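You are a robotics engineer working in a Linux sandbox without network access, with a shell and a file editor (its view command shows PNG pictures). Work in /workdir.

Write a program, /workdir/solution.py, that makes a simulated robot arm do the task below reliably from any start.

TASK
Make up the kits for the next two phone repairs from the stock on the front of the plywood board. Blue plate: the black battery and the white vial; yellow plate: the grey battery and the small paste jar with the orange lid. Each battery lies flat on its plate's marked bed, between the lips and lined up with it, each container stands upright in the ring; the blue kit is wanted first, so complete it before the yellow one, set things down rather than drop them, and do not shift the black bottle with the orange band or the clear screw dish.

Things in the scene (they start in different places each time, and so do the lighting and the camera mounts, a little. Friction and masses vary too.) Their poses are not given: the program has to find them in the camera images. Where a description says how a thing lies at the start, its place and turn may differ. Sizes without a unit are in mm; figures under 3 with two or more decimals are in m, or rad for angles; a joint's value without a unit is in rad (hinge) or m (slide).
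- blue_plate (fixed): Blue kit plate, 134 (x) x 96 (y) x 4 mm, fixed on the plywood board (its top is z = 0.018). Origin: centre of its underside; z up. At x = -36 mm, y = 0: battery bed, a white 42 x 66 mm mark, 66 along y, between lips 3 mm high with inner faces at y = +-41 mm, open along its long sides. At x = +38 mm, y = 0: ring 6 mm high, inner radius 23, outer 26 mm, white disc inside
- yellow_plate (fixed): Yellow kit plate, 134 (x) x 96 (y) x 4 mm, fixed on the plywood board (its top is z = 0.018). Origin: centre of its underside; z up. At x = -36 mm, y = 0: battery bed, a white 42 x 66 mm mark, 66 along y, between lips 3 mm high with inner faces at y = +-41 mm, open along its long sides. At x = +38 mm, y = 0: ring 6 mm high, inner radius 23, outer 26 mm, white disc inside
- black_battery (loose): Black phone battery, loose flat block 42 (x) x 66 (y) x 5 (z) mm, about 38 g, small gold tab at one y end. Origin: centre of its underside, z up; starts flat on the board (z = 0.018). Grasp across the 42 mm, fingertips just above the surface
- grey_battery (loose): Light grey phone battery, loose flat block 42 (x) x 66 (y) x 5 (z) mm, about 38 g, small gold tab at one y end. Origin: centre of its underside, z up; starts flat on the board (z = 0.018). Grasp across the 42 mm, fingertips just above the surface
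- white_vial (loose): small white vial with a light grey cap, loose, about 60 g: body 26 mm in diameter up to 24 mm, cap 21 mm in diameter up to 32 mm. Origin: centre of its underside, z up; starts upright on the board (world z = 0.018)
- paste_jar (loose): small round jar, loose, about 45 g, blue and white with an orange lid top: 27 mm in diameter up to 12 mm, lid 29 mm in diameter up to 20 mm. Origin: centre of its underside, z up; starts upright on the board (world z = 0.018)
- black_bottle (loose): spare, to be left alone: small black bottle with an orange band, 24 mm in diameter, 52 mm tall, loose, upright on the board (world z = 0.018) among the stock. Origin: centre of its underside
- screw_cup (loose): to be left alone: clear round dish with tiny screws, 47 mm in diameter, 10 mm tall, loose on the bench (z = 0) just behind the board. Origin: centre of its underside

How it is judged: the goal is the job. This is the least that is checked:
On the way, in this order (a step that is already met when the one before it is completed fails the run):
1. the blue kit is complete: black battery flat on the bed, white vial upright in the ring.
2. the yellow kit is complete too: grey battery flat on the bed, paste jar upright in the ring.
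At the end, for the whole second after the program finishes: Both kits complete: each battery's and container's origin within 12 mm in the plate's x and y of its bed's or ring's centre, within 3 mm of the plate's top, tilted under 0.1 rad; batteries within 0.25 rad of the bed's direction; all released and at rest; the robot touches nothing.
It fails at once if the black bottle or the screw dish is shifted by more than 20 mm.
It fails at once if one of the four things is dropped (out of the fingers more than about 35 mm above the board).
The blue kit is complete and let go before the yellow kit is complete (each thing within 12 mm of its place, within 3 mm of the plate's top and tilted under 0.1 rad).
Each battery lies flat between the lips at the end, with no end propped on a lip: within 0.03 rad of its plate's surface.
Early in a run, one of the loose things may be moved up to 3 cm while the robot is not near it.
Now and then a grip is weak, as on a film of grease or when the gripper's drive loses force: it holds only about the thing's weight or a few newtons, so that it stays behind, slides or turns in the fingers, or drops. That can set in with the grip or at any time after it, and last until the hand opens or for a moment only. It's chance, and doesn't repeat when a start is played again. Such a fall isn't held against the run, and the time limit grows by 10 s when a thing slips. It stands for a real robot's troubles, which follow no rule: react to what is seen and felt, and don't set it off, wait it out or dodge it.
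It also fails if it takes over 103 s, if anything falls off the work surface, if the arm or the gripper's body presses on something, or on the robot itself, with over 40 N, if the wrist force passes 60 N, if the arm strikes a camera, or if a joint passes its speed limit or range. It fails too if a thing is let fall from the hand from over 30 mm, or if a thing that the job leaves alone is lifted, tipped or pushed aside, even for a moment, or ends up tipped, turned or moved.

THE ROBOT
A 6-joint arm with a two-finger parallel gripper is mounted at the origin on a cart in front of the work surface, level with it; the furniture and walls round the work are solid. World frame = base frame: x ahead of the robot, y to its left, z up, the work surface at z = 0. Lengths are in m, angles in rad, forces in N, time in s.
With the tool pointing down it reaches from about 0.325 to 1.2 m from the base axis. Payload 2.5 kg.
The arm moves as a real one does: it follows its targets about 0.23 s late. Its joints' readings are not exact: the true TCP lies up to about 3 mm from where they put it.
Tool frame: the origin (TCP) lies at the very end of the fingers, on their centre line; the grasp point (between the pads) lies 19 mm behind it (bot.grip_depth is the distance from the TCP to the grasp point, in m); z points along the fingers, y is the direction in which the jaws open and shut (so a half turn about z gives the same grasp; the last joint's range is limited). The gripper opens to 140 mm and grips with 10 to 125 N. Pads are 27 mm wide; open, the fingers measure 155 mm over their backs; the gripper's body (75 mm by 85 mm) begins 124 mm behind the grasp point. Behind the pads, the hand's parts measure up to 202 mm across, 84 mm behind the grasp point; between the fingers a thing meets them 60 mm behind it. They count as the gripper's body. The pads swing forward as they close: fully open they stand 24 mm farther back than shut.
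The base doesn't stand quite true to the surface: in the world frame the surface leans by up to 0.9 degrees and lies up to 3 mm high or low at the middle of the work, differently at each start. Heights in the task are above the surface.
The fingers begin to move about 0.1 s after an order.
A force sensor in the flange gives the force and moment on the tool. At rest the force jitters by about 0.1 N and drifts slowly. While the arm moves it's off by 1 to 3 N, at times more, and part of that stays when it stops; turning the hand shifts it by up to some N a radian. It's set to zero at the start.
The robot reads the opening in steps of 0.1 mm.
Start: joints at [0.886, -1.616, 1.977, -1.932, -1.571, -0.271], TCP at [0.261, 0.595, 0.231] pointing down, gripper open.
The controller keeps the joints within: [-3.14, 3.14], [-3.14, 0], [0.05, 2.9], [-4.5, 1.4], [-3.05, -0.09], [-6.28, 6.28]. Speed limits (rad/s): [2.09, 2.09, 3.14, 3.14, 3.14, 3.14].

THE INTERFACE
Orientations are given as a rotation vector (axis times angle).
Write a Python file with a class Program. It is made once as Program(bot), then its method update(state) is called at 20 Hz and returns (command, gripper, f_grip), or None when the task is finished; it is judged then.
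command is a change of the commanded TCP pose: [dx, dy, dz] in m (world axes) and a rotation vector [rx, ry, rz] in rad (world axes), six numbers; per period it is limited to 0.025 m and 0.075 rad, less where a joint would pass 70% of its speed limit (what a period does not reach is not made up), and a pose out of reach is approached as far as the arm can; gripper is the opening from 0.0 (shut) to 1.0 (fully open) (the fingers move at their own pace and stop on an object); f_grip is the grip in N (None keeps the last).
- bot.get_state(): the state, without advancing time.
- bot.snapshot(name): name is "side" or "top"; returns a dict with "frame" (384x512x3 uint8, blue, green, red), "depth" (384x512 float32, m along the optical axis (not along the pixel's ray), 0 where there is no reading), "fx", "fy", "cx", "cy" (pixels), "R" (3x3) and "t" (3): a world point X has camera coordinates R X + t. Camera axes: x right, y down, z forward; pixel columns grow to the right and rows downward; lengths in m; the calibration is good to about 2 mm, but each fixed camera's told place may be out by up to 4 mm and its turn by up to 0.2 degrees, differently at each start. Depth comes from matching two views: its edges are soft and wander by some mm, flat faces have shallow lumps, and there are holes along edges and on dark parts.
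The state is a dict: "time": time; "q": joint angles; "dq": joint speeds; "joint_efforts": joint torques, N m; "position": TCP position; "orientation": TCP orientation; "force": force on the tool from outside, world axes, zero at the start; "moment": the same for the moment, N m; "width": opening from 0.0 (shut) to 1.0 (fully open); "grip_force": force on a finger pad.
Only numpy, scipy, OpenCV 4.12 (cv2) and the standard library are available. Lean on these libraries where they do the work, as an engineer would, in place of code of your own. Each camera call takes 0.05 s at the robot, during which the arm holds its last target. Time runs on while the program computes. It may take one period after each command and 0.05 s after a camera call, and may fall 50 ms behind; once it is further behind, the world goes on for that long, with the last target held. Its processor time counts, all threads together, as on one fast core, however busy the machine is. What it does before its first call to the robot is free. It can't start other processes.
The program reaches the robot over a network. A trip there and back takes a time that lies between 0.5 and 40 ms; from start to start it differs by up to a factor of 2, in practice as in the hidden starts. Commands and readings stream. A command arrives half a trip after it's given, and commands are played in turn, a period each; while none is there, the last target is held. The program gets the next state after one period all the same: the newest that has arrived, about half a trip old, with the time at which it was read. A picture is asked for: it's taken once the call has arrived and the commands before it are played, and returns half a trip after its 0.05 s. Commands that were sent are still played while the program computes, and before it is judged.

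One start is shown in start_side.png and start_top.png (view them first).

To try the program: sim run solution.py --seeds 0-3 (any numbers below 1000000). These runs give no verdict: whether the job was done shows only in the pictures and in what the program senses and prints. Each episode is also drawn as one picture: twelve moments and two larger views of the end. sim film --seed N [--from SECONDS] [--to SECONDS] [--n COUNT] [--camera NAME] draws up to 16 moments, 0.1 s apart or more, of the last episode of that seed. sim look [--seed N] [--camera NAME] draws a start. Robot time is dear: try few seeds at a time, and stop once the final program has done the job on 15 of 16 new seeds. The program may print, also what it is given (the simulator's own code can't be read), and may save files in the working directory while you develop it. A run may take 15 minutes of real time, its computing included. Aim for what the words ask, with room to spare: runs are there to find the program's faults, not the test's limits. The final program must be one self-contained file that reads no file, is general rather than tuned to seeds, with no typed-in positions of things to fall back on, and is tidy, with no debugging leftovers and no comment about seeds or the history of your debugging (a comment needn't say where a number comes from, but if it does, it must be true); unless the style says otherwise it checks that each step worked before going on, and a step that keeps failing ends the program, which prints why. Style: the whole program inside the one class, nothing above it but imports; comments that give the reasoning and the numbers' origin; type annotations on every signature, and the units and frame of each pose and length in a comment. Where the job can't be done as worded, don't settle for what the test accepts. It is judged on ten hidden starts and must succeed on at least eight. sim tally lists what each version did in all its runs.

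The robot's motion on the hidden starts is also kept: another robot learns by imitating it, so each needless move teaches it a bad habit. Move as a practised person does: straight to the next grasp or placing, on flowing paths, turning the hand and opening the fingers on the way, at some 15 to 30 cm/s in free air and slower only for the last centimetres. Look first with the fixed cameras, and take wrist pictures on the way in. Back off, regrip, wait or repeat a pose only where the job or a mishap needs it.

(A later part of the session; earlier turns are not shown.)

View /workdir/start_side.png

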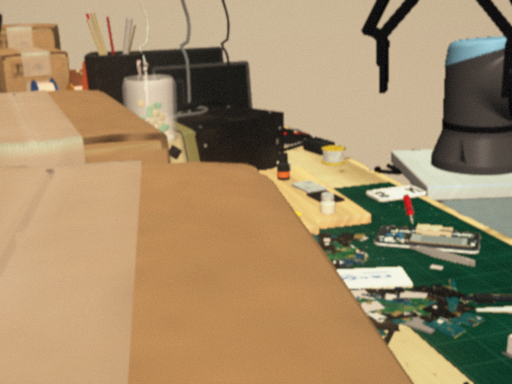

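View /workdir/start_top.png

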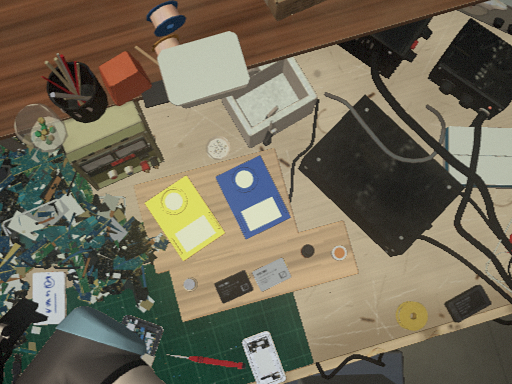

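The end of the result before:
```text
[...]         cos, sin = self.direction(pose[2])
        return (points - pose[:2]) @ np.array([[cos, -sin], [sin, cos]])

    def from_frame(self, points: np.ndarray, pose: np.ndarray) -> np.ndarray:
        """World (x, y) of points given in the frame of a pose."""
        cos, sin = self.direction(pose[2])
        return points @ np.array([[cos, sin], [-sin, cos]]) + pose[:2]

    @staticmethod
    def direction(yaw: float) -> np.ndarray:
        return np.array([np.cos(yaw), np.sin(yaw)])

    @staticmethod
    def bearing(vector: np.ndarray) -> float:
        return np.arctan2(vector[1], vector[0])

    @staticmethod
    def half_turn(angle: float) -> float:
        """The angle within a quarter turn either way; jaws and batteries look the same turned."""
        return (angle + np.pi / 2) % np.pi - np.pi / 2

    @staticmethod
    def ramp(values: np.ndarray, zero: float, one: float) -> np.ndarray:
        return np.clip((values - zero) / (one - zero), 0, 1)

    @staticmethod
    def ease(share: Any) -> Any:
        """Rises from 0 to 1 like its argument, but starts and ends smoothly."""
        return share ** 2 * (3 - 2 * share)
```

```bash
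cd /workdir && sim run solution.py --seeds 408-415 2>&1 | tail -60; sim tally | tail -40
```

View /workdir/pics/film_81_402.png

```text
seed 408: ran (26.52 s, 0.39 s of it while the program computed)
  peaks (forces smoothed over 0.04 s; joint_speed as a share of its limit): {'wrist_N': 27.71, 'joint_speed': 0.38}
  printed:
    Both kits seen complete at 25.2 s. Off centre, in mm: black battery [1.3 0.5], grey battery [-0.5 -0.1], paste jar [0.4 0.4], white vial [-4.1 -1.4]
seed 409: ran (27.68 s, 0.39 s of it while the program computed)
  peaks (forces smoothed over 0.04 s; joint_speed as a share of its limit): {'wrist_N': 11.56, 'joint_speed': 0.41}
  printed:
    8.3 s, white vial: it or a neighbour has been moved
    Both kits seen complete at 26.3 s. Off centre, in mm: black battery [1.  0.1], grey battery [-0.1  0. ], paste jar [ 0.3 -0.1], white vial [-3.3  0.2]
seed 410: ran (27.47 s, 0.45 s of it while the program computed)
  peaks (forces smoothed over 0.04 s; joint_speed as a share of its limit): {'wrist_N': 21.48, 'joint_speed': 0.42}
  printed:
    8.2 s, white vial: it or a neighbour has been moved
    Both kits seen complete at 26.1 s. Off centre, in mm: black battery [2.2 0. ], grey battery [-0.1  0.1], paste jar [0.8 0.5], white vial [ 0.9 -0.7]
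seed 411: ran (29.12 s, 0.35 s of it while the program computed)
  peaks (forces smoothed over 0.04 s; joint_speed as a share of its limit): {'wrist_N': 13.26, 'joint_speed': 0.37}
  printed:
    2.0 s, black battery: it or a neighbour has been moved
    Both kits seen complete at 27.8 s. Off centre, in mm: black battery [ 1.9 -0.1], grey battery [-0.1  0. ], paste jar [0.3 0. ], white vial [0.6 0.1]
seed 412: ran (26.95 s, 0.32 s of it while the program computed)
  peaks (forces smoothed over 0.04 s; joint_speed as a share of its limit): {'wrist_N': 22.03, 'joint_speed': 0.37}
  printed:
    Both kits seen complete at 25.6 s. Off centre, in mm: black battery [1.7 0.3], grey battery [-0.  -0.2], paste jar [-0.2  0.4], white vial [ 0.5 -0.9]
seed 413: ran (31.07 s, 0.53 s of it while the program computed)
  peaks (forces smoothed over 0.04 s; joint_speed as a share of its limit): {'wrist_N': 19.57, 'joint_speed': 0.44}
  printed:
    5.9 s, black battery: it slipped out of the fingers
    Both kits seen complete at 29.7 s. Off centre, in mm: black battery [ 3.4 -0.4], grey battery [ 0.  -0.3], paste jar [1.1 0.6], white vial [ 0.9 -0.4]
seed 414: ran (26.05 s, 0.43 s of it while the program computed)
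  peaks (forces smoothed over 0.04 s; joint_speed as a share of its limit): {'wrist_N': 13.49, 'joint_speed': 0.46}
  printed:
    Both kits seen complete at 24.7 s. Off centre, in mm: black battery [2.5 0.3], grey battery [0.3 0.2], paste jar [0.2 1. ], white vial [ 1.1 -0. ]
seed 415: ran (25.46 s, 0.17 s of it while the program computed)
  peaks (forces smoothed over 0.04 s; joint_speed as a share of its limit): {'wrist_N': 14.82, 'joint_speed': 0.41}
  printed:
    Both kits seen complete at 24.2 s. Off centre, in mm: black battery [2.  0.6], grey battery [-0.4 -0. ], paste jar [-0.3  0.6], white vial [ 0.5 -0.4]
seed 408 drawn, picture: /workdir/pics/film_89_408.png
seed 409 drawn, picture: /workdir/pics/film_89_409.png
seed 410 drawn, picture: /workdir/pics/film_89_410.png
seed 411 drawn, picture: /workdir/pics/film_89_411.png
seed 412 drawn, picture: /workdir/pics/film_89_412.png
seed 413 drawn, picture: /workdir/pics/film_89_413.png
seed 414 drawn, picture: /workdir/pics/film_89_414.png
seed 415 drawn, picture: /workdir/pics/film_89_415.png
8 run
version 1, dev/cap.py: 7 runs, on seeds 0-5,300; peak wrist force 0 N, highest fall 0 mm, largest shift of a thing to be left alone 0 mm
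version 2, dev/probe.py: 1 runs, on seeds 3; peak wrist force 44 N, highest fall 0 mm, largest shift of a thing to be left alone 0 mm
version 3, dev/idle.py: 8 runs, on seeds 10-17; peak wrist force 0 N, highest fall 0 mm, largest shift of a thing to be left alone 0 mm
version 4, dev/wrap.py: 18 runs, on seeds 0-5,30-36,201-202,206-207; peak wrist force 30 N, highest fall 0 mm, largest shift of a thing to be left alone 0 mm
version 5, dev/exp1.py: 1 runs, on seeds 4; peak wrist force 13 N, highest fall 0 mm, largest shift of a thing to be left alone 0 mm
version 6, dev/drop.py: 7 runs, on seeds 20-24; peak wrist force 54 N, highest fall 23 mm, largest shift of a thing to be left alone 0 mm
version 7, solution.py: 8 runs, on seeds 100-107; peak wrist force 29 N, highest fall 10 mm, largest shift of a thing to be left alone 0 mm
version 8, dev/ends.py: 4 runs, on seeds 33,35,101; peak wrist force 32 N, highest fall 0 mm, largest shift of a thing to be left alone 0 mm
version 9, solution.py: 8 runs, on seeds 200-207; peak wrist force 23 N, highest fall 0 mm, largest shift of a thing to be left alone 0 mm
version 10, solution.py: 9 runs, on seeds 206,300-307; peak wrist force 24 N, highest fall 0 mm, largest shift of a thing to be left alone 0 mm
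version 11, solution.py as it stands: 18 runs, on seeds 300,307,400-415; peak wrist force 28 N, highest fall 40 mm, largest shift of a thing to be left alone 0 mm
```

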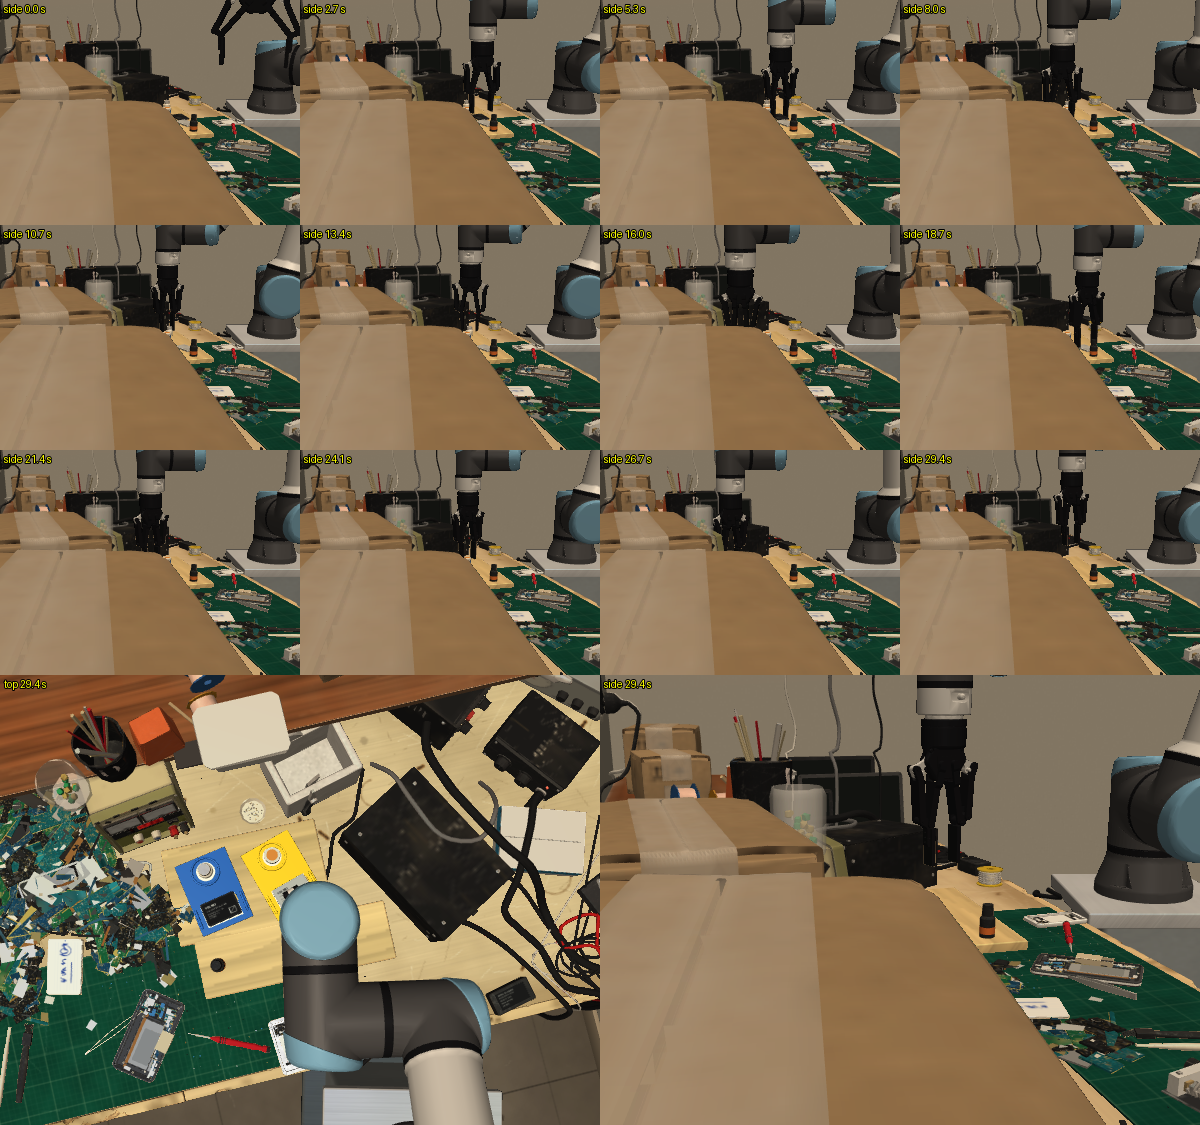

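```bash
cd /workdir && sim tally --help 2>&1 | head; sim film --seed 413 --from 4.4 --to 6.6 --n 16 --camera side; ls -t pics | head -5
```

View /workdir/pics/film_89_413.png

```text
usage: sim tally [-h] [program]

positional arguments:
  program

options:
  -h, --help  show this help message and exit
picture: /workdir/pics/part_2_413.png
part_2_413.png
film_89_415.png
film_89_414.png
film_89_413.png
film_89_412.png
```

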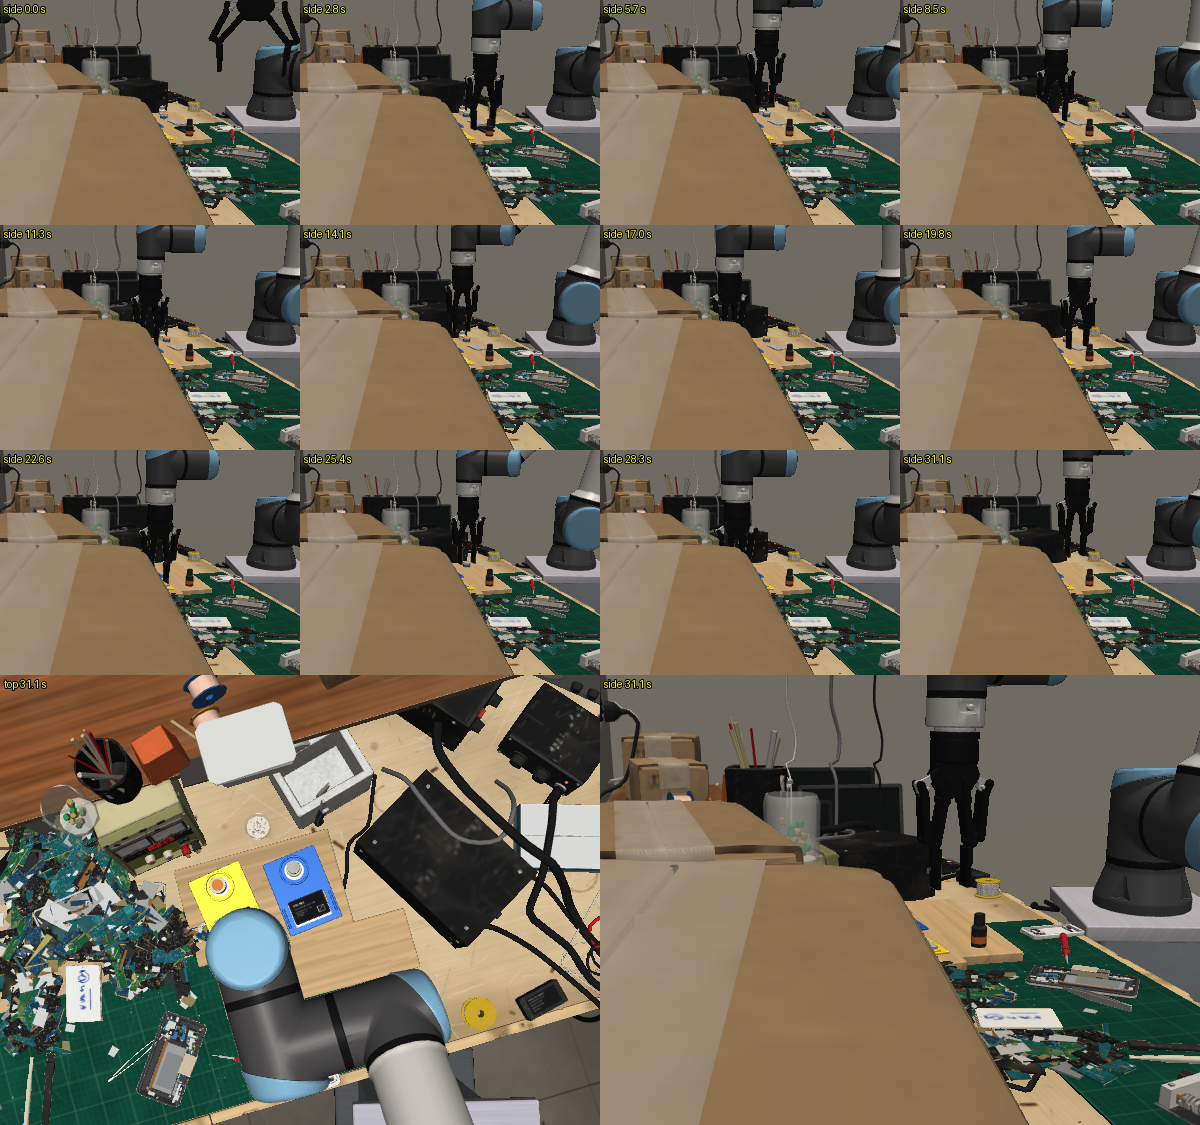

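View /workdir/pics/part_2_413.png

```bash
cd /workdir && cat dev/wrap.py; cat dev/v13.py; ls -t dev/runs | head
```

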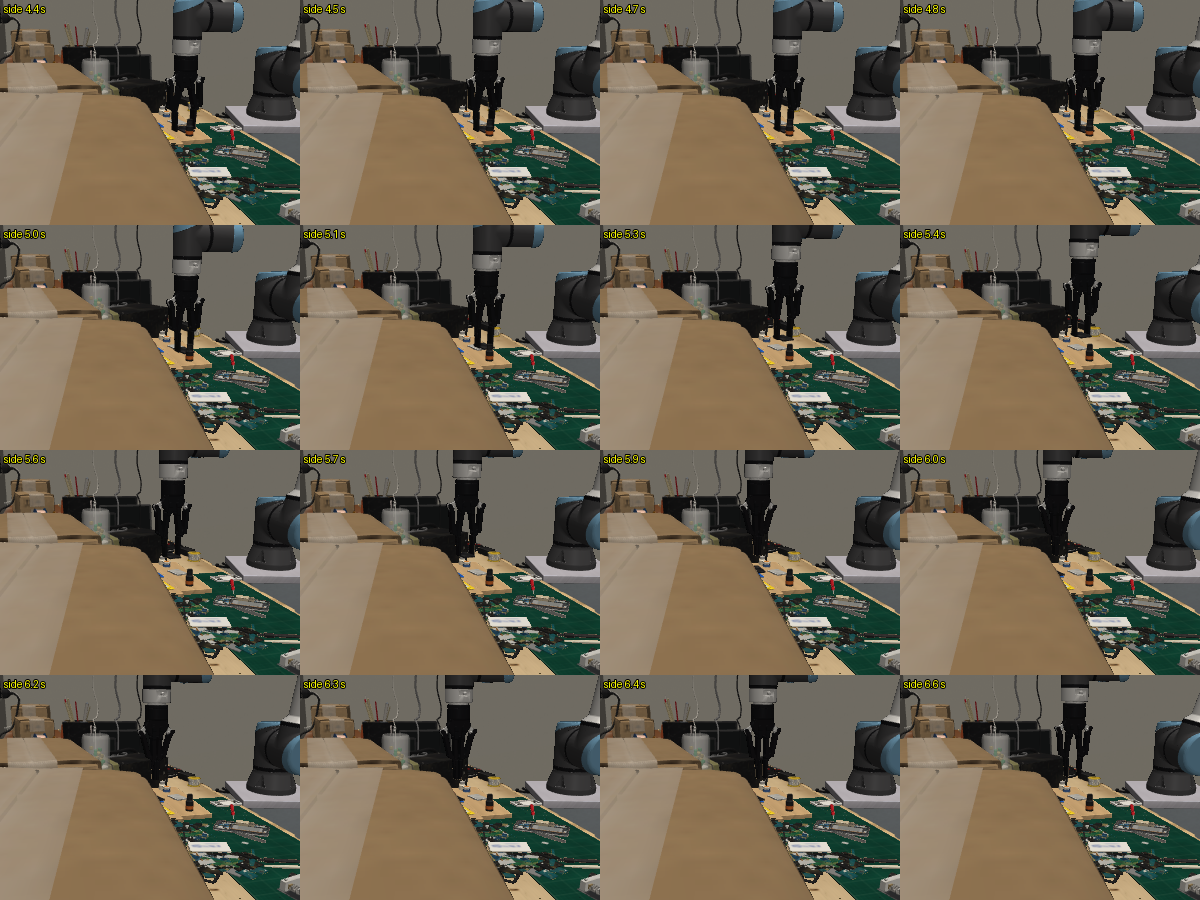

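```text
import numpy as np, pickle, time
ns={}; exec(open('/workdir/solution.py').read(),ns); Base=ns['Program']
np.set_printoptions(linewidth=200,precision=2,suppress=True)
class Spy:
    def __init__(s,b): s.b=b; s.pics=[]
    def get_state(s): return s.b.get_state()
    def snapshot(s,n):
        p=s.b.snapshot(n); s.pics.append((n,s.o.state,p)); return p
class Program(Base):
    def __init__(s,bot):
        sp=Spy(bot); sp.o=s; s.log=[]; super().__init__(sp)
    def phase(s):
        g=s.script; n=[]
        while g is not None and hasattr(g,'gi_code'): n.append(g.gi_code.co_name); g=g.gi_yieldfrom
        return '/'.join(n[1:])
    def note_touch(s,z):
        print('  t %.1f touch err %.2f mm'%(s.state['time'],(z-s.level(s.goal))*1e3)); super().note_touch(z)
    def calibrate(s,shot):
        super().calibrate(shot); print('  calib',s.calibrated,s.offset*1e3)
    def close(s,size):
        r=yield from super().close(size)
        print('  t %.1f closed w %.1f gf %.1f Fz %.1f'%(s.state['time'],s.width()*1e3,s.state['grip_force'],s.state['force'][2])); return r
    def update(s,st):
        r=super().update(st)
        s.log.append((s.phase(),st,s.goal+s.offset,s.yaw,s.opening))
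        if r is None:
            key=int(abs(s.bot.pics[0][2]['t'][0])*1e6); print('  key',key,'plane',s.seen_plane*1e3,s.plane*1e3)
            pickle.dump((s.log,s.bot.pics),open('/workdir/dev/runs/%d.pkl'%key,'wb'))
        return r
import pickle,numpy as np,sys
for k in sys.argv[1:]:
    log,_=pickle.load(open('dev/runs/%s.pkl'%k,'rb')); cur=[]
    for t,s,*_ in log:
        if 'place' in t and 'release' not in t: cur.append((s['time'],s['grip_force'],s['width']*140,*s['position']*1e3))
        elif cur:
            a=np.array(cur); cur=[]; bad=np.nonzero(a[:,1]<13.8)[0]
            if len(bad):
                i=bad[0]; print(k,'t0 %.1f onset +%.2f of %.2f dz %.1f dxy %.0f'%(a[0,0],a[i,0]-a[0,0],a[-1,0]-a[0,0],a[i,5]-a[0,5],np.linalg.norm(a[i,3:5]-a[0,3:5])),' '.join('%.0f/%.1f'%(g,w) for g,w in a[i:i+14,1:3]))
237068.pkl
199954.pkl
202091.pkl
207529.pkl
217909.pkl
240341.pkl
204097.pkl
223105.pkl
237405.pkl
231424.pkl
```

```bash
cd /workdir && sim run dev/wrap.py --seeds 413 2>&1 | tail -30; k=$(ls -t dev/runs | head -1); python3 - <<E
import pickle,numpy as np
log,_=pickle.load(open('dev/runs/$k','rb'))
for t,s,*_ in log:
    if 4.3<s['time']<7.2: print('%.2f %-28s w %.1f gf %.1f z %.1f F %s'%(s['time'],t,s['width']*140,s['grip_force'],s['position'][2]*1e3,np.round(s['force'],1)))
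E
```

```text
seed 413: ran (25.82 s, 0.34 s of it while the program computed)
  peaks (forces smoothed over 0.04 s; joint_speed as a share of its limit): {'wrist_N': 22.14, 'joint_speed': 0.44}
  printed:
      calib True [-3.07 -2.96  0.  ]
      t 4.6 closed w 41.1 gf 14.7 Fz -0.6
      t 4.6 touch err 3.69 mm
      t 7.2 touch err 0.44 mm
      t 9.7 closed w 24.8 gf 14.5 Fz 4.6
      t 12.1 touch err 0.17 mm
      t 15.4 closed w 41.0 gf 14.8 Fz -1.0
      t 15.4 touch err 0.15 mm
      t 17.8 touch err -0.35 mm
      t 20.3 closed w 27.1 gf 15.4 Fz 4.6
      t 22.9 touch err 0.68 mm
    Both kits seen complete at 24.4 s. Off centre, in mm: black battery [3.5 0.5], grey battery [ 0.  -0.3], paste jar [0.9 0.6], white vial [0.7 0.1]
      key 259447 plane [ 5.23 11.87 18.  ] [ 7.25 10.45 21.93]
seed 413 drawn, picture: /workdir/pics/film_90_413.png
1 run
4.33 transfer/pick/close/close    w 64.0 gf 0.0 z 18.3 F [-0.  -1.5  0. ]
4.38 transfer/pick/close/close    w 64.0 gf 0.0 z 18.9 F [ 0.4 -1.5 -0.2]
4.42 transfer/pick/close/close    w 58.3 gf 0.0 z 19.4 F [ 0.6 -1.2 -0.2]
4.47 transfer/pick/close/close    w 52.3 gf 0.0 z 19.7 F [ 0.3 -1.7 -0.5]
4.53 transfer/pick/close/close    w 46.4 gf 0.0 z 20.0 F [ 0.1 -1.8 -0.4]
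4.58 transfer/pick/close/close    w 41.1 gf 14.6 z 20.2 F [ 0.2 -1.8  1.7]
4.62 transfer/place/carry/travel  w 41.1 gf 14.7 z 20.3 F [-0.1 -2.2 -0.6]
4.67 transfer/place/carry/travel  w 41.1 gf 14.7 z 20.4 F [-0.5 -2.  -0.7]
4.72 transfer/place/carry/travel  w 41.1 gf 14.7 z 20.5 F [-0.4 -2.2 -0.7]
4.78 transfer/place/carry/travel  w 41.1 gf 14.7 z 20.9 F [-0.6 -1.8 -1.5]
4.83 transfer/place/carry/travel  w 41.1 gf 14.7 z 21.9 F [-0.7 -2.2 -0.9]
4.88 transfer/place/carry/travel  w 41.1 gf 14.7 z 24.0 F [-0.  -2.2 -1.3]
4.92 transfer/place/carry/travel  w 41.1 gf 14.7 z 27.4 F [ 0.3 -1.5 -2.3]
4.97 transfer/place/carry/travel  w 41.1 gf 14.7 z 32.2 F [ 0.3 -3.2 -2.4]
5.03 transfer/place/carry/travel  w 41.1 gf 14.7 z 38.5 F [ 0.7 -2.4 -1.7]
5.08 transfer/place/carry/travel  w 41.1 gf 14.7 z 45.8 F [ 0.4 -1.1 -1.4]
5.12 transfer/place/carry/travel  w 41.1 gf 14.7 z 53.3 F [-0.  -2.2 -1. ]
5.17 transfer/place/carry/travel  w 41.1 gf 14.7 z 60.6 F [ 0.7 -1.8 -0.1]
5.22 transfer/place/carry/travel  w 41.1 gf 14.7 z 67.2 F [ 0.2 -0.8 -0.1]
5.28 transfer/place/carry/travel  w 41.1 gf 14.7 z 73.2 F [ 0.5 -0.8 -1. ]
5.33 transfer/place/carry/travel  w 41.1 gf 14.7 z 78.5 F [-0.8 -0.4  0.5]
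5.38 transfer/place/carry/travel  w 41.1 gf 14.7 z 83.0 F [-1.7 -1.3  0.9]
5.42 transfer/place/carry/travel  w 41.1 gf 14.7 z 86.7 F [-3.1 -1.3  1.4]
5.47 transfer/place/carry/travel  w 41.1 gf 14.7 z 89.6 F [-2.4 -0.5  0.5]
5.53 transfer/place/carry/travel  w 41.1 gf 14.7 z 91.8 F [-1.5 -1.5  0.4]
5.58 transfer/place/carry/travel  w 41.1 gf 14.7 z 93.4 F [-1.6 -1.6 -0. ]
5.62 transfer/place/carry/travel  w 41.1 gf 14.7 z 94.4 F [-0.2  0.  -0.7]
5.67 transfer/place/carry/travel  w 41.1 gf 14.7 z 94.6 F [-1.9 -3.7  0.3]
5.72 transfer/place/carry/travel  w 41.1 gf 14.7 z 94.0 F [ 0.7 -2.6 -0.3]
5.78 transfer/place/carry/travel  w 41.1 gf 14.7 z 92.4 F [-0.4 -1.7 -1.2]
5.83 transfer/place/carry/travel  w 41.1 gf 14.7 z 89.8 F [ 0.2 -0.2 -0.6]
5.88 transfer/place/carry/travel  w 41.1 gf 14.7 z 86.0 F [-0.  -2.  -0.1]
5.92 transfer/place/carry/travel  w 41.1 gf 14.7 z 80.9 F [ 0.1 -1.7  0.4]
5.97 transfer/place/carry/travel  w 41.1 gf 14.7 z 75.0 F [ 0.3 -2.4 -0.6]
6.03 transfer/place/carry/travel  w 41.1 gf 14.7 z 68.7 F [ 0.8 -2.8 -1.1]
6.08 transfer/place/carry/travel  w 41.1 gf 14.7 z 62.3 F [ 0.3 -3.1 -1.3]
6.12 transfer/place/carry/travel  w 41.1 gf 14.7 z 56.2 F [-0.2 -0.6 -0.8]
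6.17 transfer/place/carry/travel  w 41.1 gf 14.7 z 50.6 F [ 0.3 -1.8 -1.7]
6.22 transfer/place/carry/travel  w 41.1 gf 14.7 z 45.7 F [ 0.4 -1.6 -1. ]
6.28 transfer/place/carry/travel  w 41.1 gf 14.7 z 41.3 F [-0.5 -1.4 -0.7]
6.33 transfer/place/carry/settle  w 41.1 gf 14.7 z 37.7 F [-0.4 -1.9 -0.5]
6.38 transfer/place/carry/settle  w 41.1 gf 14.7 z 34.5 F [-0.6 -2.3 -0.5]
6.42 transfer/place/carry/settle  w 41.1 gf 14.7 z 32.2 F [-0.2 -2.4 -0. ]
6.47 transfer/place/carry/settle  w 41.1 gf 14.7 z 30.3 F [-0.  -1.9 -0.3]
6.53 transfer/place/carry/settle  w 41.1 gf 14.7 z 29.0 F [ 0.1 -1.3 -0.9]
6.58 transfer/place/carry/settle  w 41.1 gf 14.7 z 28.1 F [ 0.  -1.7 -0.7]
6.62 transfer/place/creep         w 41.1 gf 14.7 z 27.5 F [ 0.1 -1.8 -0.1]
6.67 transfer/place/creep         w 41.1 gf 14.7 z 27.1 F [-0.1 -1.4 -0.4]
6.72 transfer/place/creep         w 41.1 gf 14.7 z 26.8 F [-0.1 -1.3 -0.1]
6.78 transfer/place/creep         w 41.1 gf 14.7 z 26.5 F [-0.1 -1.5 -0.4]
6.83 transfer/place/creep         w 41.1 gf 14.7 z 26.3 F [-0.2 -1.7 -0.4]
6.88 transfer/place/creep         w 41.1 gf 14.7 z 26.1 F [-0.4 -1.4 -0.3]
6.92 transfer/place/creep         w 41.1 gf 14.7 z 25.8 F [-0.3 -1.7 -0.5]
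6.97 transfer/place/creep         w 41.1 gf 14.7 z 25.6 F [ 0.4 -1.7 -0.6]
7.03 transfer/place/creep         w 41.1 gf 14.7 z 25.3 F [ 0.4 -2.  -0.7]
7.08 transfer/place/creep         w 41.1 gf 14.7 z 25.1 F [ 0.4 -2.2 -0.8]
7.12 transfer/place/creep         w 41.1 gf 14.7 z 24.9 F [ 0.4 -1.9 -0.7]
7.17 transfer/place               w 41.1 gf 15.1 z 24.7 F [-1.4 -2.1  6.1]
```

```bash
cd /workdir && python3 - <<'E'
import cv2,numpy as np
ims=[]
for s in range(400,416):
    im=cv2.imread('pics/film_%d_%d.png'%(81 if s<408 else 89,s))
    c=cv2.resize(im[790:1030,140:420],None,fx=1.4,fy=1.4,interpolation=cv2.INTER_CUBIC)
    cv2.putText(c,str(s),(5,22),0,0.7,(0,0,255),2); ims.append(c)
cv2.imwrite('dev/z.png',np.vstack([np.hstack(ims[i:i+4]) for i in range(0,16,4)]))
E
sim film --seed 402 --from 0 --to 13 --n 12 --camera top; python3 -m py_compile solution.py && echo ok
```

View /workdir/dev/z.png

```text
picture: /workdir/pics/part_3_402.png
ok
```

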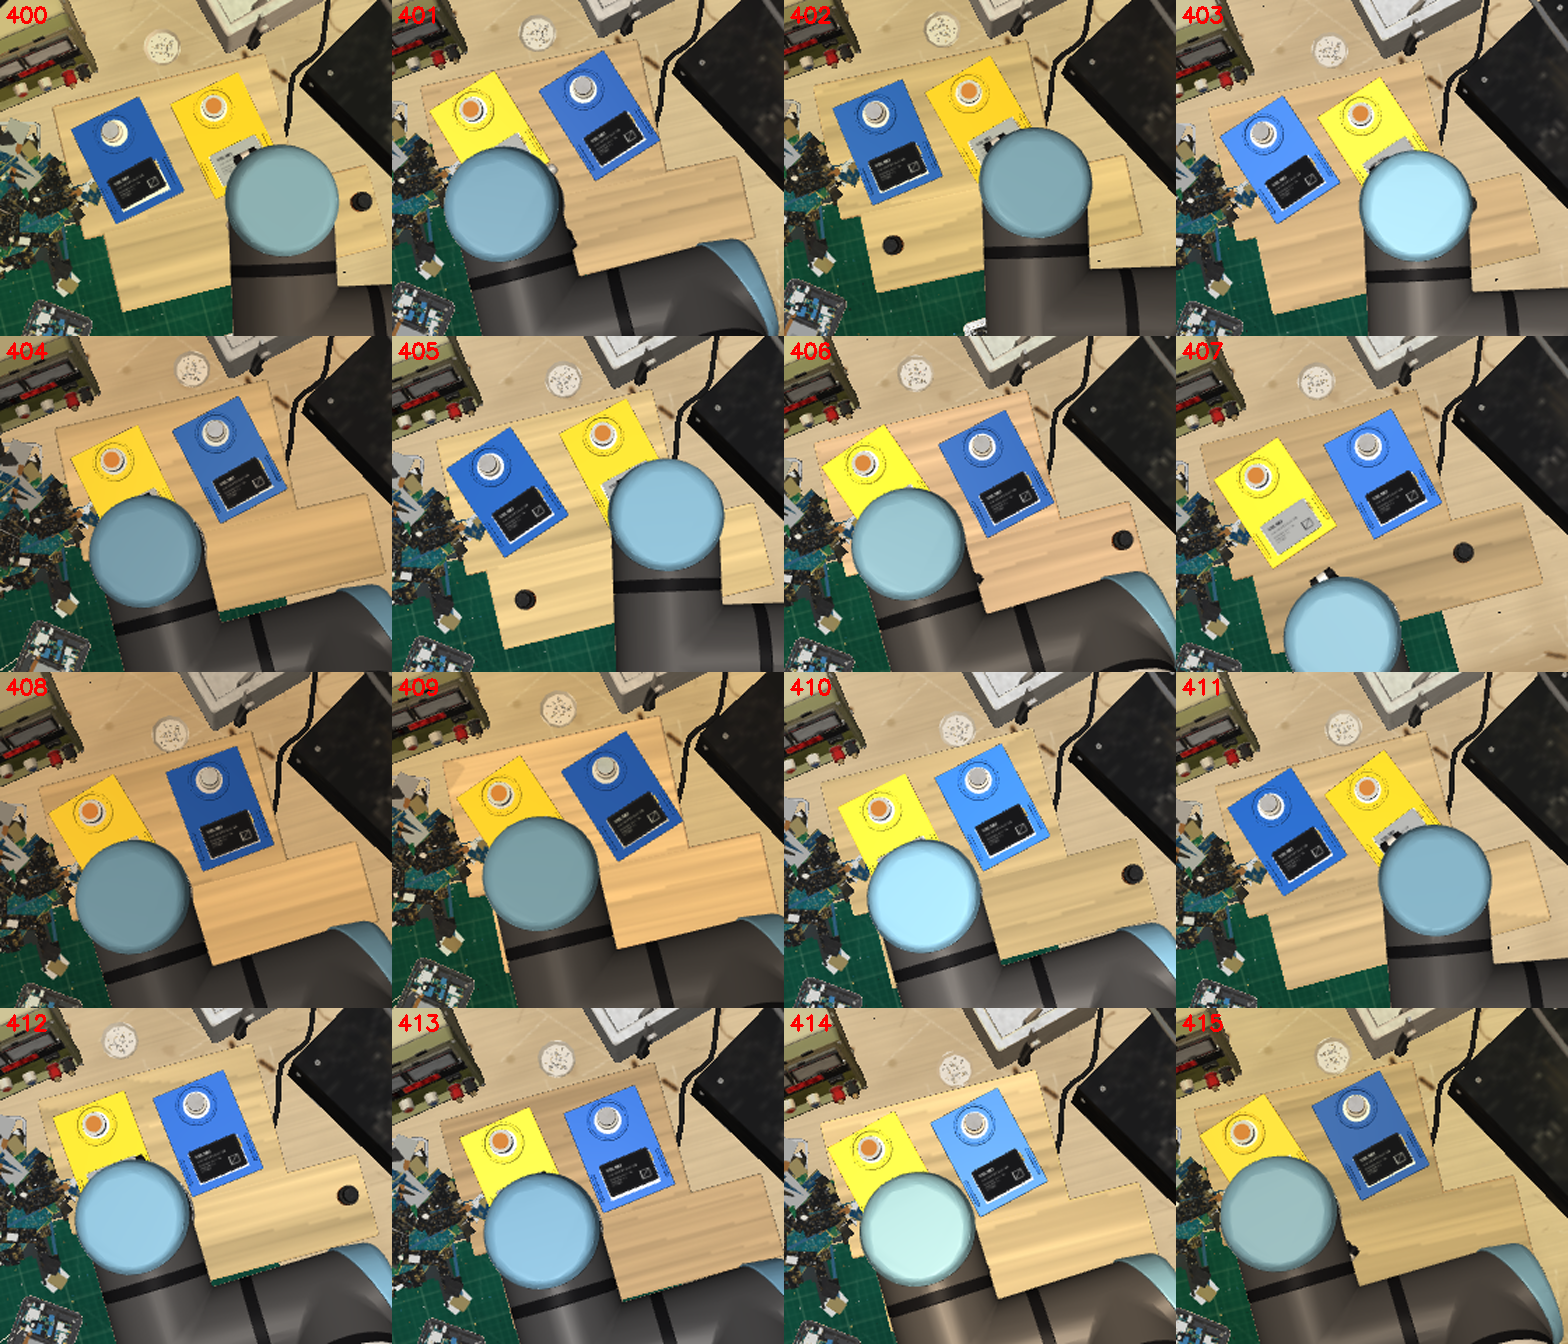

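View /workdir/pics/part_3_402.png

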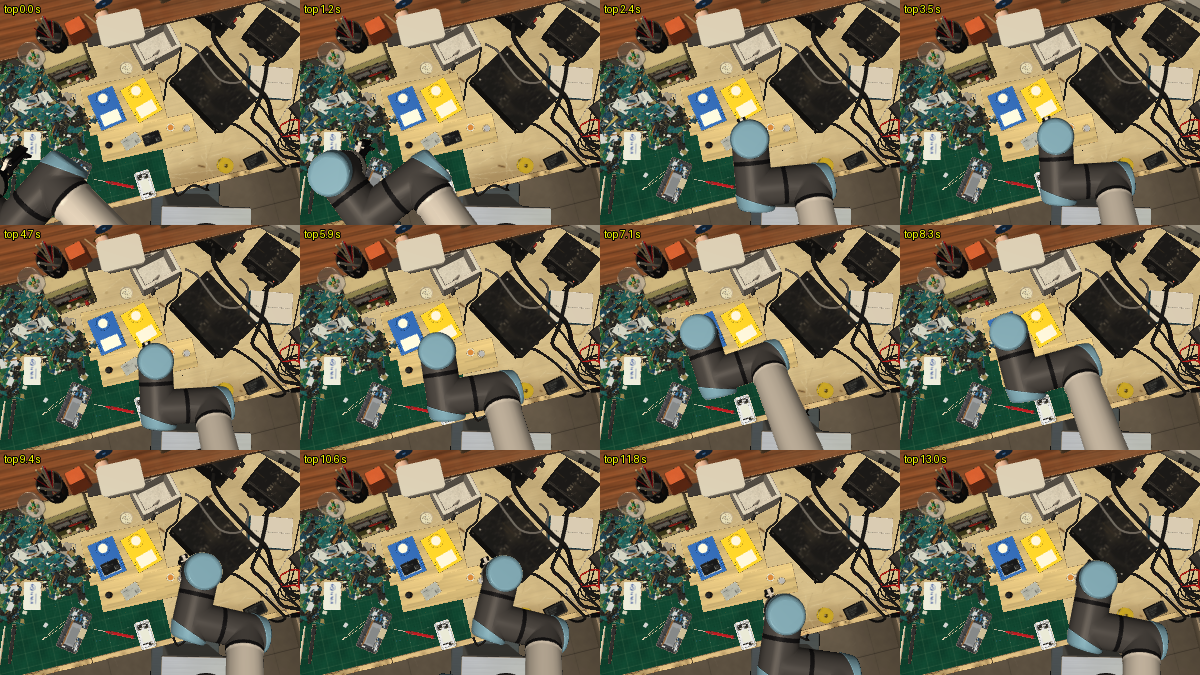

